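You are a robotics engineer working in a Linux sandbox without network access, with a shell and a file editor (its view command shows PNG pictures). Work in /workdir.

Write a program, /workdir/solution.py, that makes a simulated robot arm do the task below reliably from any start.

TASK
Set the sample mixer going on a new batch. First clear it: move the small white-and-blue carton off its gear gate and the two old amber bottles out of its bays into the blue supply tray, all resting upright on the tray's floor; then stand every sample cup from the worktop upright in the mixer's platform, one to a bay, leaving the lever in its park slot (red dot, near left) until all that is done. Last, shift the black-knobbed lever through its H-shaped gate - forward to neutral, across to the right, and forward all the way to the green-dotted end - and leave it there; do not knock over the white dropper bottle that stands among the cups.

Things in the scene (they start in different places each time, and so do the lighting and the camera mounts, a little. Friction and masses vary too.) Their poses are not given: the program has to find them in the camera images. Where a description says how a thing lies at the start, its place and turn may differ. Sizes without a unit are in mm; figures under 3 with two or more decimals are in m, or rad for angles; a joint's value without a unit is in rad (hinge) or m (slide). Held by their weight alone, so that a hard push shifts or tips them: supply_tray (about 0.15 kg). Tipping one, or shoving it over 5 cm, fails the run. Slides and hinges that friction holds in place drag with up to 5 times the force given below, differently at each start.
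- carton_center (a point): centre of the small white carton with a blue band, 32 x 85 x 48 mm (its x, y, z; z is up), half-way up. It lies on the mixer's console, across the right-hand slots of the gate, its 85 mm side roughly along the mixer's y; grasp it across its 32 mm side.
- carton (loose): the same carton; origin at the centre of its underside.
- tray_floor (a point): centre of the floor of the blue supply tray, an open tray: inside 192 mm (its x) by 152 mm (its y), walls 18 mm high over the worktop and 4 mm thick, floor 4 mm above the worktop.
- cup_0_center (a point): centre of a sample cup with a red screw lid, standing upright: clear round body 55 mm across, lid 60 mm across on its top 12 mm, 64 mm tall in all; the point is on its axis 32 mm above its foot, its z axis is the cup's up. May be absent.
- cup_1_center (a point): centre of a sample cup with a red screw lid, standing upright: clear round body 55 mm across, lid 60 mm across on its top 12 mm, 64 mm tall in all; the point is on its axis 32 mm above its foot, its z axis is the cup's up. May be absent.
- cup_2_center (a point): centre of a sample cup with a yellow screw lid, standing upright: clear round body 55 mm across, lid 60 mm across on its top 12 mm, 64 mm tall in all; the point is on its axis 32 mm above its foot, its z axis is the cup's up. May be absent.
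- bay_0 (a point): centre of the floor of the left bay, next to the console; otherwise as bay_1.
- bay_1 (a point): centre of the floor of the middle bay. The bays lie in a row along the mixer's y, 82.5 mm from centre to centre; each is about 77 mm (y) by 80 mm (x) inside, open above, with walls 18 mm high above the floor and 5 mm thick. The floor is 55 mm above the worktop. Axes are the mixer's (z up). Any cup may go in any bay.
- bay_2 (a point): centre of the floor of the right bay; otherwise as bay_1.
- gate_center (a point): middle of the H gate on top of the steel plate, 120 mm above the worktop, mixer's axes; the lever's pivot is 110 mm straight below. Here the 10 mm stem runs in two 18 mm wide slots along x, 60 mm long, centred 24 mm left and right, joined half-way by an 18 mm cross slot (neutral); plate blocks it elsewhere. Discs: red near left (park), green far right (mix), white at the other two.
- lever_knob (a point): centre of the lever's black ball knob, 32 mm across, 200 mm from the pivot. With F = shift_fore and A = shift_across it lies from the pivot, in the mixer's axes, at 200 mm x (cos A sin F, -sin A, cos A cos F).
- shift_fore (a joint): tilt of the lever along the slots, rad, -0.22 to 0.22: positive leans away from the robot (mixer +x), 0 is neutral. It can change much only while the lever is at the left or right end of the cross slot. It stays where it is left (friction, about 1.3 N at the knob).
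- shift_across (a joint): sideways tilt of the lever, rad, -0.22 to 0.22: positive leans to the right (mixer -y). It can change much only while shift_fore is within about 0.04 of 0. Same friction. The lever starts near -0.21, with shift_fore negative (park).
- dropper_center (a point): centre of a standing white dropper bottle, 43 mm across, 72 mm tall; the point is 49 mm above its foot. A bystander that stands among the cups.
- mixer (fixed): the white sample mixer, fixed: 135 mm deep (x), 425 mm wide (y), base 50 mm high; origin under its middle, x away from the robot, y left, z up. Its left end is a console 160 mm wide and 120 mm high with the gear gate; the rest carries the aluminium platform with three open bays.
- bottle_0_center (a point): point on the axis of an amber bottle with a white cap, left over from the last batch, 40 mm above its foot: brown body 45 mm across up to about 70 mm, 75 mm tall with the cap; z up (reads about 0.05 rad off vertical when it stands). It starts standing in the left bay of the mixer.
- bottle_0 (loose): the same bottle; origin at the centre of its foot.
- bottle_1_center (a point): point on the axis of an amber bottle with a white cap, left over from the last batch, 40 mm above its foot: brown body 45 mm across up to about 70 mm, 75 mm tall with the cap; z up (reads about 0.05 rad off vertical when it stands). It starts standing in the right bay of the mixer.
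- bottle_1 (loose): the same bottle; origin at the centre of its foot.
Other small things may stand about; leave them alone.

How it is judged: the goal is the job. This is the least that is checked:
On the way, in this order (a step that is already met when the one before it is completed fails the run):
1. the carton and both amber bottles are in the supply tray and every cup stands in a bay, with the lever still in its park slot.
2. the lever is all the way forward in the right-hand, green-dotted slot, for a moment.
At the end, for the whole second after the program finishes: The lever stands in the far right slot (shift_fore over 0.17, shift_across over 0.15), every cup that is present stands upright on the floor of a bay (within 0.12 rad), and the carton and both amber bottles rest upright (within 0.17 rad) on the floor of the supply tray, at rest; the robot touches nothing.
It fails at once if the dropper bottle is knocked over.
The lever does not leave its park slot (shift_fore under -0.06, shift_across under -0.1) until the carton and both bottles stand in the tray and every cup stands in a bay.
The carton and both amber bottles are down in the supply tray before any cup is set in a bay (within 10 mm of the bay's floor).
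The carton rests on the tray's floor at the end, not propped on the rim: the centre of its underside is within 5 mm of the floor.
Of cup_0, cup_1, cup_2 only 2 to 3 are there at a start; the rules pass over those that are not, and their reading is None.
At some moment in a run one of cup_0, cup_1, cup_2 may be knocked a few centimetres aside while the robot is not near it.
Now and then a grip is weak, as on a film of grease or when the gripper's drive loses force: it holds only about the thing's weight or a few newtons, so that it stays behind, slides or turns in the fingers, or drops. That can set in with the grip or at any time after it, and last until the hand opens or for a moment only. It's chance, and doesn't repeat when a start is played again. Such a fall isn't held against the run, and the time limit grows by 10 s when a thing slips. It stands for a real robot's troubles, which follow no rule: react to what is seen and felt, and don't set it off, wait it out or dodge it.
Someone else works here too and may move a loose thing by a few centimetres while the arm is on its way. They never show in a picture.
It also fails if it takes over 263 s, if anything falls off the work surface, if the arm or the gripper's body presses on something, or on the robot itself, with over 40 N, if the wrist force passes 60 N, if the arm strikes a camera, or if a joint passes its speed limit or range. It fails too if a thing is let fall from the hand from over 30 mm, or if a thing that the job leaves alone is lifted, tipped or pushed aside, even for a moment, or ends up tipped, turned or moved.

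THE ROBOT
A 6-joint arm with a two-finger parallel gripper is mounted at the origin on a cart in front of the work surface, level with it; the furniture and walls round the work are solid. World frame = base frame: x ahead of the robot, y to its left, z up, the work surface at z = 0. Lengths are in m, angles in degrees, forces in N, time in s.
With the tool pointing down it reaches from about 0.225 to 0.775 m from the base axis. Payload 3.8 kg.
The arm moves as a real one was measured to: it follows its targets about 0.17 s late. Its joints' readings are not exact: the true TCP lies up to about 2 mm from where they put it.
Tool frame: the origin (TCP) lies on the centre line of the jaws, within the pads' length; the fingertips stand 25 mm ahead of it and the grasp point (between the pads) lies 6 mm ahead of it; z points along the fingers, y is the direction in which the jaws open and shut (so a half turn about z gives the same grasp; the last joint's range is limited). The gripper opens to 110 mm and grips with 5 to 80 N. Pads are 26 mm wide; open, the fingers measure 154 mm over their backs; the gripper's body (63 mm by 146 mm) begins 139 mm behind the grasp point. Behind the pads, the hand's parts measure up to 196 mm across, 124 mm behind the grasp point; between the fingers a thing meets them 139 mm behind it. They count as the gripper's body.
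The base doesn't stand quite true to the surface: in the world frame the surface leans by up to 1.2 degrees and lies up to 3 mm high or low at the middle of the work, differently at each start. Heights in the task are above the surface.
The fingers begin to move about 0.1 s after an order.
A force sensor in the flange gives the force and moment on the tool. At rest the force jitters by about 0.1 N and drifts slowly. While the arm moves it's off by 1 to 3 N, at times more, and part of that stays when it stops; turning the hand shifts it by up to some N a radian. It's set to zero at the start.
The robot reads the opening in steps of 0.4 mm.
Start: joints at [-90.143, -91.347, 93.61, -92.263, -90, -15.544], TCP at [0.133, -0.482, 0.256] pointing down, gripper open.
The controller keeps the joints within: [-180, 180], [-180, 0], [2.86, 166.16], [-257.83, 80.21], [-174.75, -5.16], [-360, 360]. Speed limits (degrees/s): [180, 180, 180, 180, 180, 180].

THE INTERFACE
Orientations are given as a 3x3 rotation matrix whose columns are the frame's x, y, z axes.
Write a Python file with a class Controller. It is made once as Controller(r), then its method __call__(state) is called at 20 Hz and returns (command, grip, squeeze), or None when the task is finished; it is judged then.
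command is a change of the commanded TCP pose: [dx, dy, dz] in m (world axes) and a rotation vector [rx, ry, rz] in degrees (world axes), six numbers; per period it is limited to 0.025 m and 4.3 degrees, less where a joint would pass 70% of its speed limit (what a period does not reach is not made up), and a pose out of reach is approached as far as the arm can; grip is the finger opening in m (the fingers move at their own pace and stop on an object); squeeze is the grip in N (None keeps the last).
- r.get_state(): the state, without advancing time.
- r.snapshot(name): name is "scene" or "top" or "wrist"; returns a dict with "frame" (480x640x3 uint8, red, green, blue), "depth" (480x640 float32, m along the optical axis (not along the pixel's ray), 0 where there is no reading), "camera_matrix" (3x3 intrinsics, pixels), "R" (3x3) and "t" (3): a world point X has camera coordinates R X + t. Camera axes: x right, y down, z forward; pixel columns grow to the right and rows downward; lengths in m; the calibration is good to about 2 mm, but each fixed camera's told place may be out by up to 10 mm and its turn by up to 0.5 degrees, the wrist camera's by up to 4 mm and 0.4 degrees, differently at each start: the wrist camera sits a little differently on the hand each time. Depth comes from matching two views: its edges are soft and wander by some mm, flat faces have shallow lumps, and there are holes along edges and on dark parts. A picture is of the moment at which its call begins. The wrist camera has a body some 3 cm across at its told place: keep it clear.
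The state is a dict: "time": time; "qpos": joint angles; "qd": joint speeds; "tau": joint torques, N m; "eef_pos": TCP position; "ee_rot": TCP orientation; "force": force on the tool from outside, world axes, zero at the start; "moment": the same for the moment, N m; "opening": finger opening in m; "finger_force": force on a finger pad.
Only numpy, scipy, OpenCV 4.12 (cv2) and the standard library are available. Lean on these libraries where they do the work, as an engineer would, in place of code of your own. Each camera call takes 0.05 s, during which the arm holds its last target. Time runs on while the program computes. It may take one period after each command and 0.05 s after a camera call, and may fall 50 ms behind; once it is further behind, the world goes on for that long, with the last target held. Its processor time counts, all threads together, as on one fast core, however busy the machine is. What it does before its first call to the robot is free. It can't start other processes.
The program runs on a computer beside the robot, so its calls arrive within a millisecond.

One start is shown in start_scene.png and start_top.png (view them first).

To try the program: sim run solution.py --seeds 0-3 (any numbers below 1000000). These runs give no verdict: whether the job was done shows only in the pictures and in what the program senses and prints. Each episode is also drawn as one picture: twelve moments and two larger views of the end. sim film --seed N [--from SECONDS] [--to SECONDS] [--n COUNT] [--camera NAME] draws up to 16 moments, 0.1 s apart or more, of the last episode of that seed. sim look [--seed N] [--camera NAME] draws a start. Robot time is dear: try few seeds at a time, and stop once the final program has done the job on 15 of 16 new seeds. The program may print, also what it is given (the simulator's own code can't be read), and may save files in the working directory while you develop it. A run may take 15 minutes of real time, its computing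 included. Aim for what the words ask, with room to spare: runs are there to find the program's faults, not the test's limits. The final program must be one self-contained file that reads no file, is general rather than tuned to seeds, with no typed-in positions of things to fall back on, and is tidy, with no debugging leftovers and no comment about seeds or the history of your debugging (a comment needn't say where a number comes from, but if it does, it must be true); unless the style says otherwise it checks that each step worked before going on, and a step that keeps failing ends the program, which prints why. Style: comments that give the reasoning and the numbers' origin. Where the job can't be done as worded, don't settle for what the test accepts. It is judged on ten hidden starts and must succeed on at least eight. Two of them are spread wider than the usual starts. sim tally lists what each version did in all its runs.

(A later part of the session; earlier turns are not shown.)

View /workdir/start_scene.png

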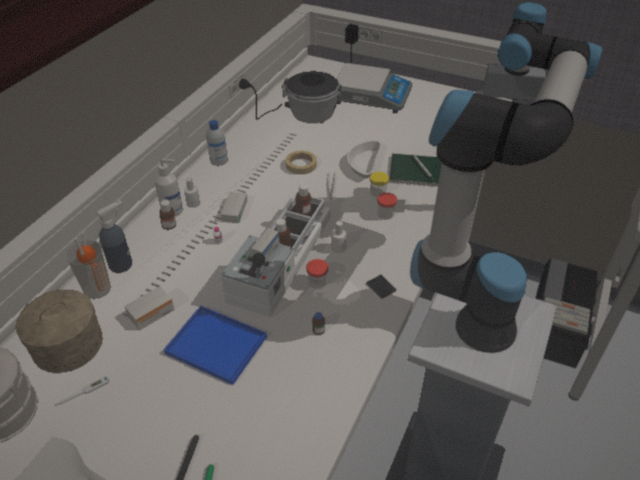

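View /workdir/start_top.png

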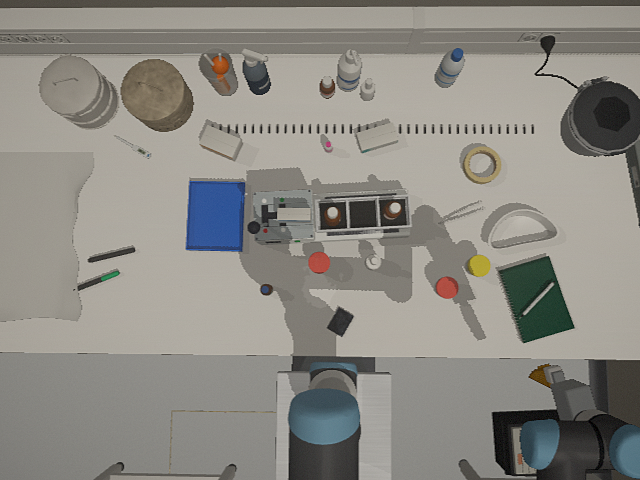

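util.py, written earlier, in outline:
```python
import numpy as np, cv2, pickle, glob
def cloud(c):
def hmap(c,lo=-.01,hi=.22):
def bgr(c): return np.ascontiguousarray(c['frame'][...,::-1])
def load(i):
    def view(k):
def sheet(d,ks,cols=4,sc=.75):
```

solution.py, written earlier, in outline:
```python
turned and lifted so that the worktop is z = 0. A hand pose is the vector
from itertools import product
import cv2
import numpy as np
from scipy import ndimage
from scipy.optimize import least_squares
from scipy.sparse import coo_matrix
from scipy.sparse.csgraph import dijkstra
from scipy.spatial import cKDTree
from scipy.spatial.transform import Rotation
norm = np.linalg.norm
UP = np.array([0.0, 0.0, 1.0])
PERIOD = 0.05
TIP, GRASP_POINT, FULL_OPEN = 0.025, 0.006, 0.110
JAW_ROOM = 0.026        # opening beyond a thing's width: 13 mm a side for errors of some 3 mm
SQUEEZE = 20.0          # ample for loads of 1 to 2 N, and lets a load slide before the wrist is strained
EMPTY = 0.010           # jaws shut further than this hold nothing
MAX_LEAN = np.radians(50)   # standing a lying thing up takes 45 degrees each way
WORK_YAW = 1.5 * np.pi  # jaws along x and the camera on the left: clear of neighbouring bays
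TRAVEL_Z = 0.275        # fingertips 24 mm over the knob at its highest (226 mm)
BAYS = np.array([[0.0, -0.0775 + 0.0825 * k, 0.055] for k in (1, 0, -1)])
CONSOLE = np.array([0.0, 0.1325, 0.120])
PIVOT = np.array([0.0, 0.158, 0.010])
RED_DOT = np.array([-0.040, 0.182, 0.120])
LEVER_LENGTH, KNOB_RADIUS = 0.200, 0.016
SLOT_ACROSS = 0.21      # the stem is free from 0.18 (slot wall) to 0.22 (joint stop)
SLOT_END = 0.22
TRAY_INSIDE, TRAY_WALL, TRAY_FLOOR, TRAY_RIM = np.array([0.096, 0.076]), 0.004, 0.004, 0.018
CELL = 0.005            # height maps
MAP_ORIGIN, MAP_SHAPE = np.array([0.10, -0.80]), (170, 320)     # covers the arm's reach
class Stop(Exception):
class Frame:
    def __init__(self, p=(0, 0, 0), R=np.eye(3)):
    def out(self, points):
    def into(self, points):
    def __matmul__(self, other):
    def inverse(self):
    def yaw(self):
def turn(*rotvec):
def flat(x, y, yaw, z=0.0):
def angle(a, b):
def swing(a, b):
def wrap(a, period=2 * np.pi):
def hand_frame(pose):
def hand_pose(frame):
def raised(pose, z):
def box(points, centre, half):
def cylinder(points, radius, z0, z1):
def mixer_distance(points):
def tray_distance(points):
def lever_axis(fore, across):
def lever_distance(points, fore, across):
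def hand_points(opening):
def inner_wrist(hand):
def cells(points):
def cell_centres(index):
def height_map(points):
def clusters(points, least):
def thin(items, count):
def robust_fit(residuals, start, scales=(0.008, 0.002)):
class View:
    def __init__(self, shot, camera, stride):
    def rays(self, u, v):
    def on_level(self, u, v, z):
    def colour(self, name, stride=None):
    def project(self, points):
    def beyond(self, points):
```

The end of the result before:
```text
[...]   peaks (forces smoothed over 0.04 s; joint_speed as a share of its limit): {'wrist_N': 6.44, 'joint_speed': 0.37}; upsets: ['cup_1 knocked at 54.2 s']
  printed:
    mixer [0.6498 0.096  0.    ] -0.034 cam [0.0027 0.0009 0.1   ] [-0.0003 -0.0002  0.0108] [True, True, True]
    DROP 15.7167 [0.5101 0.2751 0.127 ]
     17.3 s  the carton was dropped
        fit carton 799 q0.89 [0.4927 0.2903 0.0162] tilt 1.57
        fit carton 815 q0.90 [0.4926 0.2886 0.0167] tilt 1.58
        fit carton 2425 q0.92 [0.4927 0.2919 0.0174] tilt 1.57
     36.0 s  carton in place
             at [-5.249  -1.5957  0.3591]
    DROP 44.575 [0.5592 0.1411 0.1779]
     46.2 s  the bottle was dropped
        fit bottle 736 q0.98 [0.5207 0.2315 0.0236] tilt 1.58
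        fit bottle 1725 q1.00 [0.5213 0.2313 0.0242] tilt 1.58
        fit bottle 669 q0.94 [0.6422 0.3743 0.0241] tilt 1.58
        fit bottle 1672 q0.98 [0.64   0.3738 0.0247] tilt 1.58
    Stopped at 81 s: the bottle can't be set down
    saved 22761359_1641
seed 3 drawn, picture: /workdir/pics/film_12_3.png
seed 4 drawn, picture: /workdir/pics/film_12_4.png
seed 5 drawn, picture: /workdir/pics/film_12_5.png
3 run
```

```bash
cd /workdir; python3 -c "
from util import *
d,C,W,view=load(22761358);print(W.find_knob(view(3)),W.lever)
d,C,W,view=load(22761380);sheet(d,between(d,24,92)[:24],4,.75);import os;os.rename('m.png','m1.png')
d,C,W,view=load(22761359);sheet(d,between(d,17,92)[:28],4,.75)
"
```

View /workdir/m1.png

View /workdir/m.png

```text
[0.59   0.2459 0.2028] (np.float64(-0.15386805424799796), np.float64(-0.20950426077139545))
```

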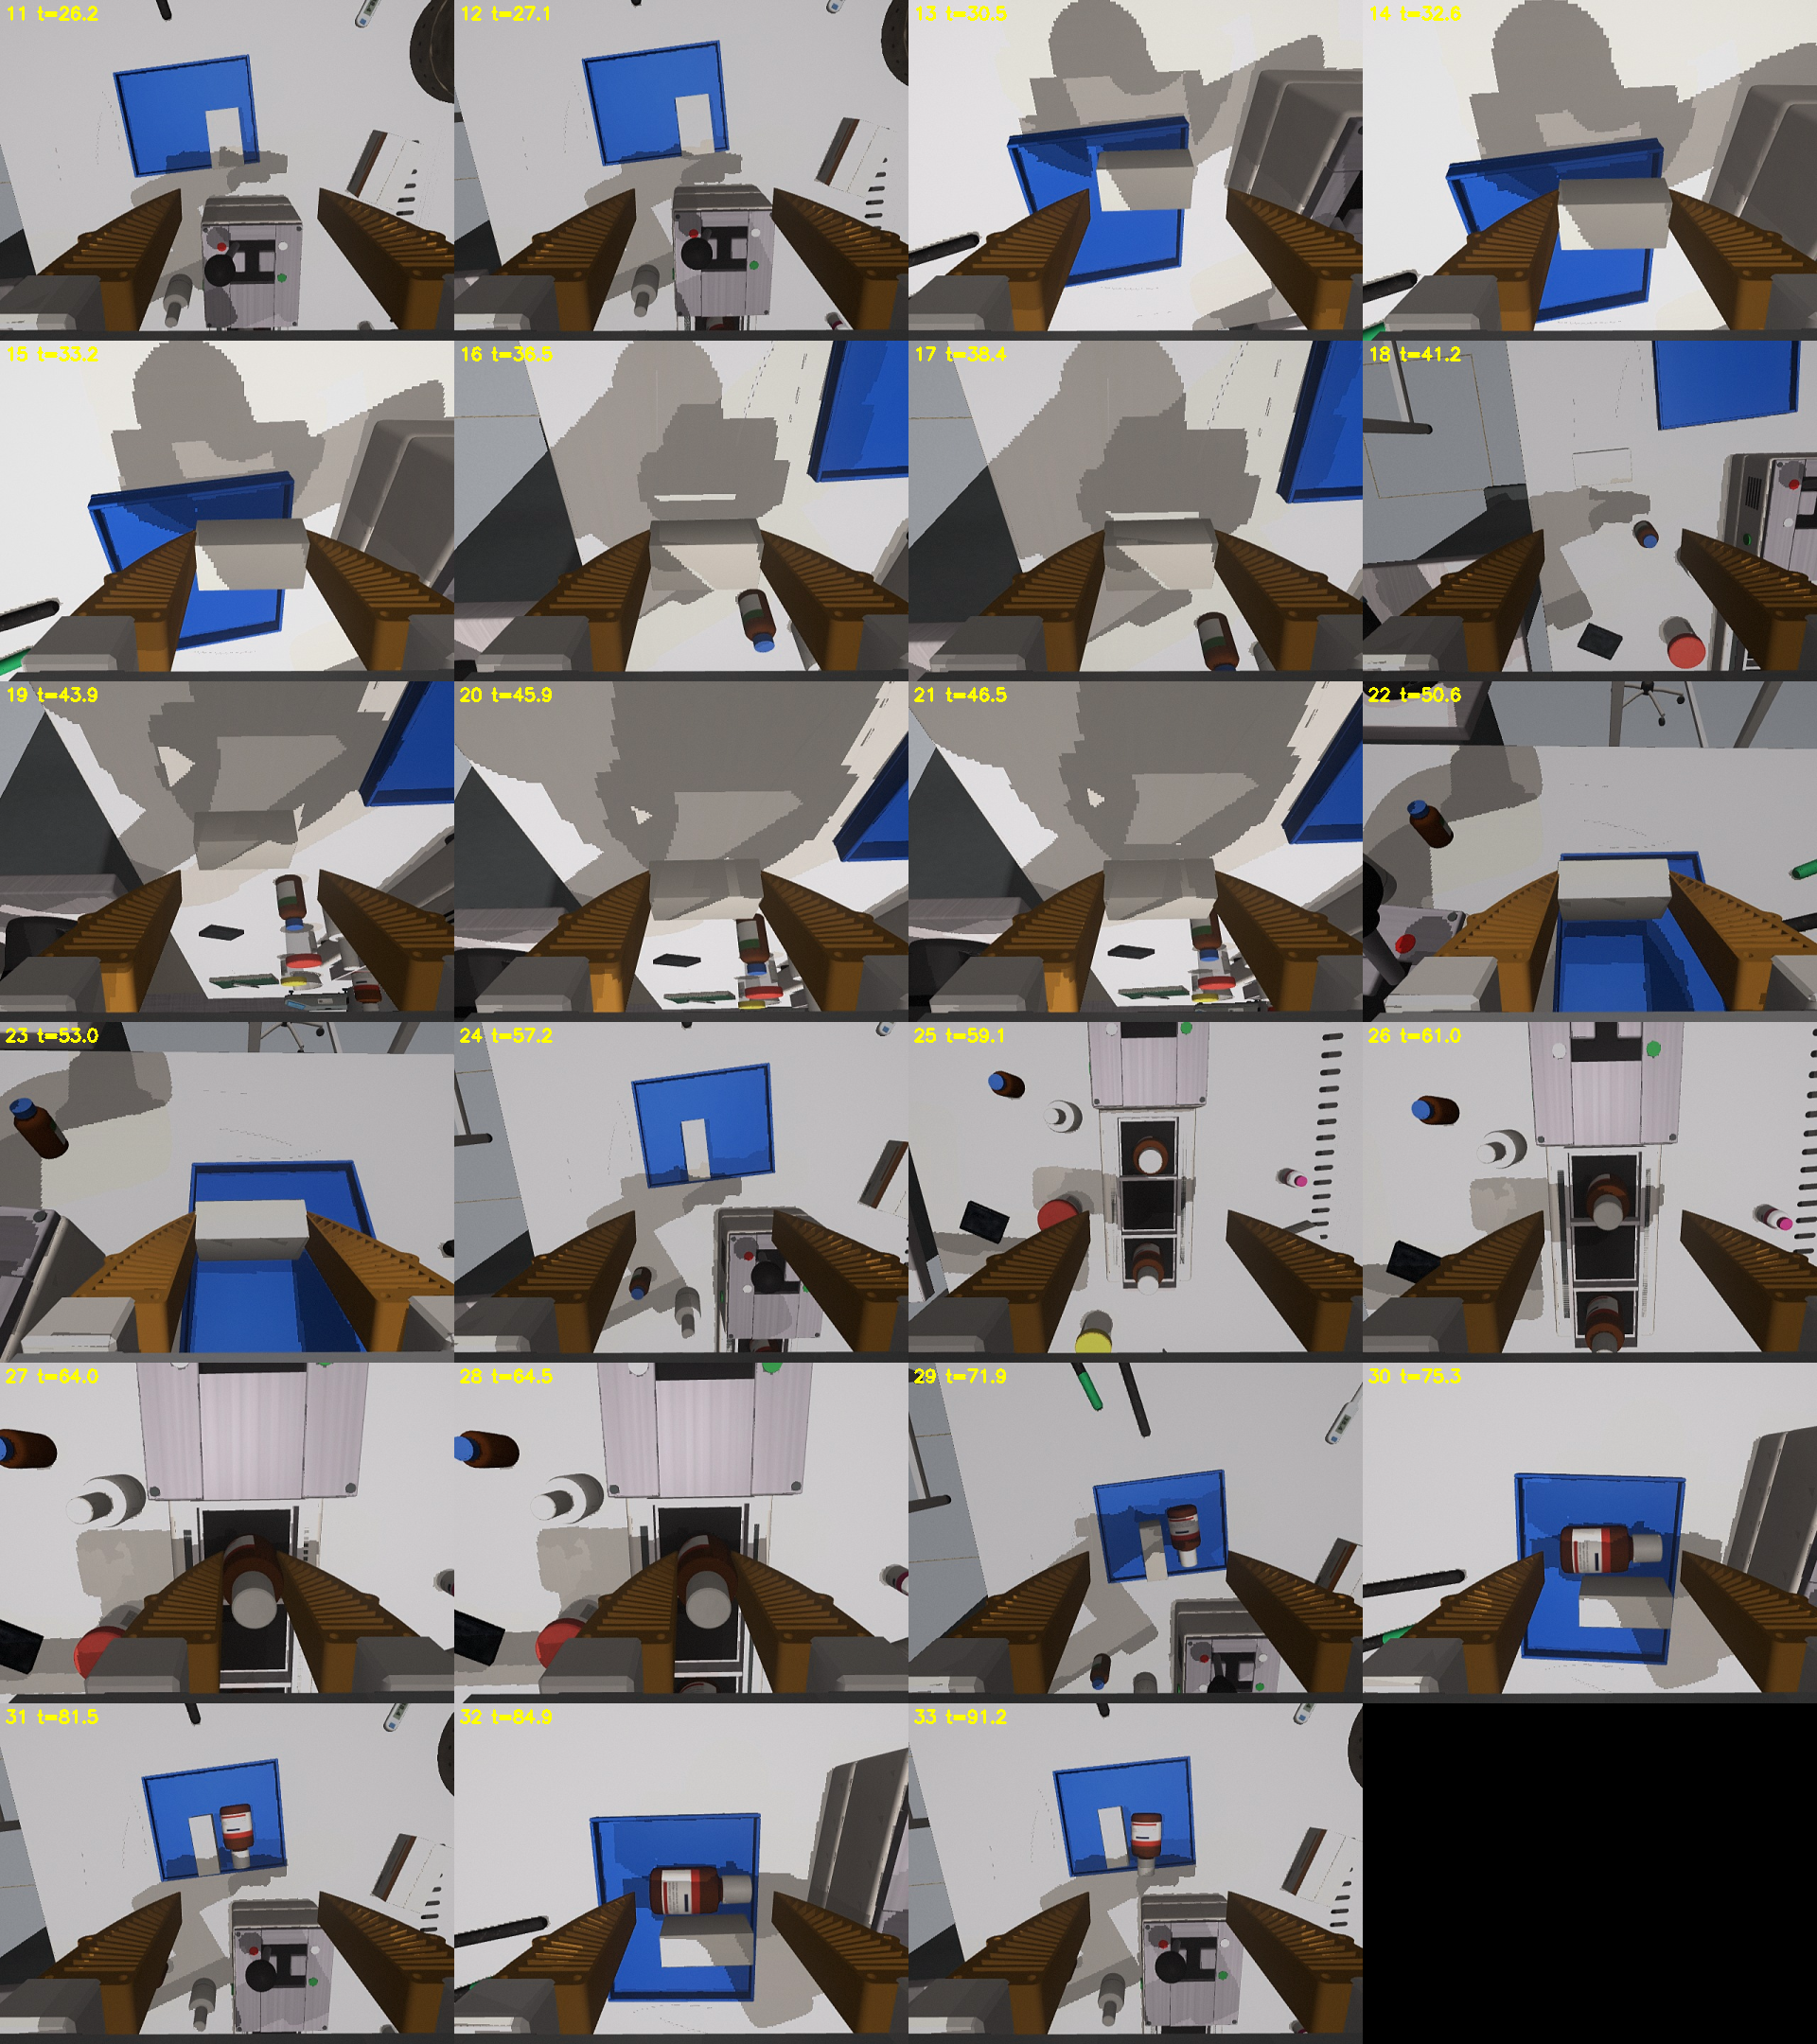

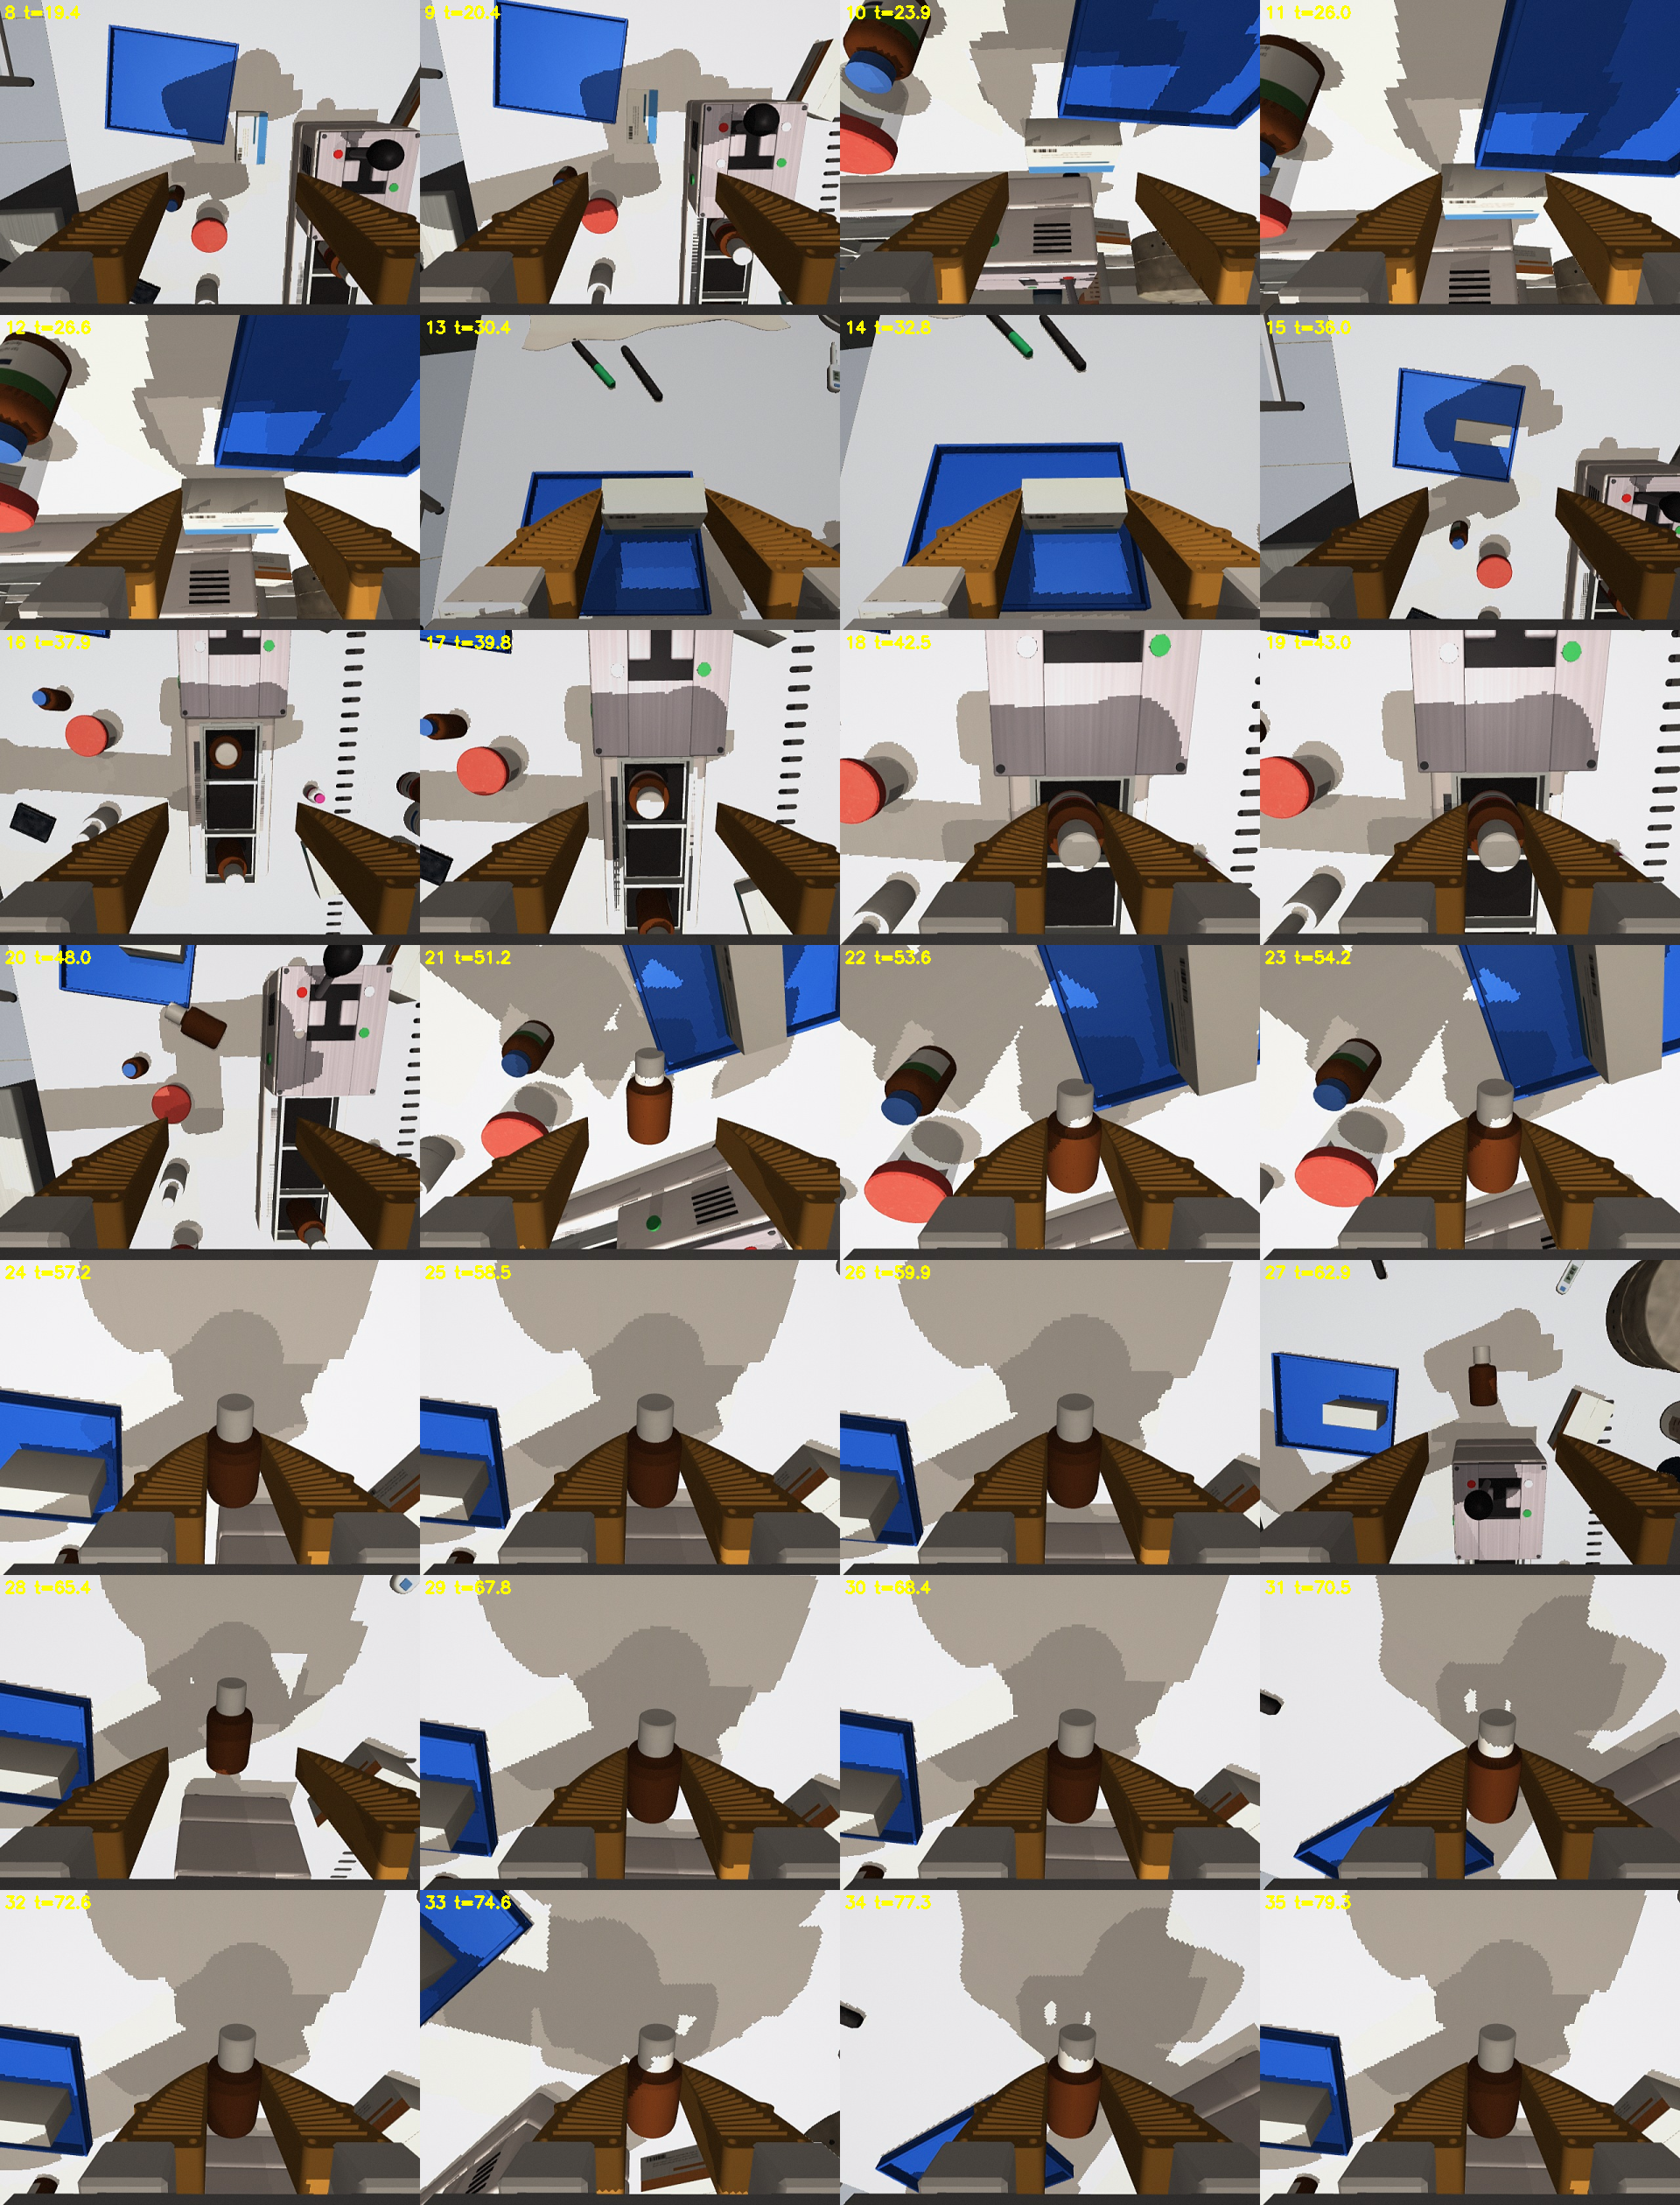

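```bash
cd /workdir; cat > t4.py <<'E'
from util import *
import solution as S
for i,ks in((22761359,(8,9,10,12)),(22462778,between(load(22462778)[0],50,54)[:1]),(22462789,between(load(22462789)[0],31,35)[:1])):
  d,C,W,view=load(i)
  for k in ks:
    h=view(k).hsv.reshape(-1,3);m=(h[:,0]>85)&(h[:,0]<130)&(h[:,1]>60)&(h[:,2]>20)
    print(i,k,np.bincount(h[m,0],minlength=120)[96:118],np.median(h[m&(h[:,0]<106)],0))
d,C,W,view=load(22761358)
def fq(shape,frame,points,marked,view):
    r=shape.misfit(frame.into(points),marked);bad=abs(r)>.004
    print('expl %.2f'%(1-bad.mean()),S.sight_of(shape,frame,view),'marked',marked.mean().round(2),'bad marked',marked[bad].mean().round(2),np.percentile(frame.into(points[bad])[:,2],[10,30,50,70,90]),np.percentile(r[bad],[10,50,90]));return .9
S.fit_quality=fq
for k in between(d,88,92)+between(d,120,123):
    W.things=[S.Thing(S.BOTTLE,W.tray@S.Frame((-.04,.036,.004))),S.Thing(S.BOTTLE,W.tray@S.Frame((-.04,-.036,.004)))]
    for t in W.things:W.find(t,view(k),.02)
E
python3 t4.py 2>&1 | grep -v Warn
```

```text
  print('expl %.2f'%(1-bad.mean()),S.sight_of(shape,frame,view),'marked',marked.mean().round(2),'bad marked',marked[bad].mean().round(2),np.percentile(frame.into(points[bad])[:,2],[10,30,50,70,90]),np.percentile(r[bad],[10,50,90]));return .9
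  ret = ret.dtype.type(ret / rcount)
22761359 8 [    6     3     8    16    31    44    53   327   513    95    18   123   232 12345 14417  2140   534   193   149   108    73    57] [104. 149. 198.]
22761359 9 [    0     0    34    29    23    28    75   334   462   151    21    72   267 19514  9653  1455   488   193   157   122    97    66] [104. 151. 120.]
22761359 10 [   23     1    29    12    23    17    33   272  1021   131    77   250   885  4442 26266 24963  1909   440   193    97    37    34] [104. 147. 208.]
22761359 12 [    2     4    15     3     8     8    52   456   523    92    31   148   798  3619 24499 41498  1957   310   185   110    19    35] [104. 142. 217.]
22462778 20 [    0     0     0     0     0     0     1     0     1    35    11   270   307  6308 10253 15282  7398  2592  1288   874   795   316] [105.  81.  82.]
22462789 14 [    0     0     7    11     1     2    10    23    20    77    65   216   352   944  5052 16511  3285   717   486   243   141    41] [105. 159.  46.]
expl 0.97 (np.int64(33), np.int64(9), np.int64(45)) marked 0.4 bad marked 1.0 [0.0672 0.0681 0.0684 0.0739 0.0813] [0.0052 0.0064 0.0193]
Traceback (most recent call last):
  File "/workdir/t4.py", line 15, in <module>
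    for t in W.things:W.find(t,view(k),.02)
                      ~~~~~~^^^^^^^^^^^^^^^
  File "/workdir/solution.py", line 563, in find
    quality, frame = fit_resting(thing.shape, points[group], marked[group], view, self.fixed_distance)
                     ~~~~~~~~~~~^^^^^^^^^^^^^^^^^^^^^^^^^^^^^^^^^^^^^^^^^^^^^^^^^^^^^^^^^^^^^^^^^^^^^^
  File "/workdir/solution.py", line 474, in fit_resting
    upright = attempt(flat(*centre, across, top - shape.height), np.eye(6)[[0, 1, 2, 5]])
  File "/workdir/solution.py", line 472, in attempt
    return fit_quality(shape, frame, points, marked, view) * np.interp(sunk, (0.004, 0.012), (1, 0.3)), frame
           ~~~~~~~~~~~^^^^^^^^^^^^^^^^^^^^^^^^^^^^^^^^^^^^
  File "/workdir/t4.py", line 11, in fq
    print('expl %.2f'%(1-bad.mean()),S.sight_of(shape,frame,view),'marked',marked.mean().round(2),'bad marked',marked[bad].mean().round(2),np.percentile(frame.into(points[bad])[:,2],[10,30,50,70,90]),np.percentile(r[bad],[10,50,90]));return .9
                                                                                                                                           ~~~~~~~~~~~~~^^^^^^^^^^^^^^^^^^^^^^^^^^^^^^^^^^^^^^^^^^^^^^^
IndexError: index -1 is out of bounds for axis 0 with size 0
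```

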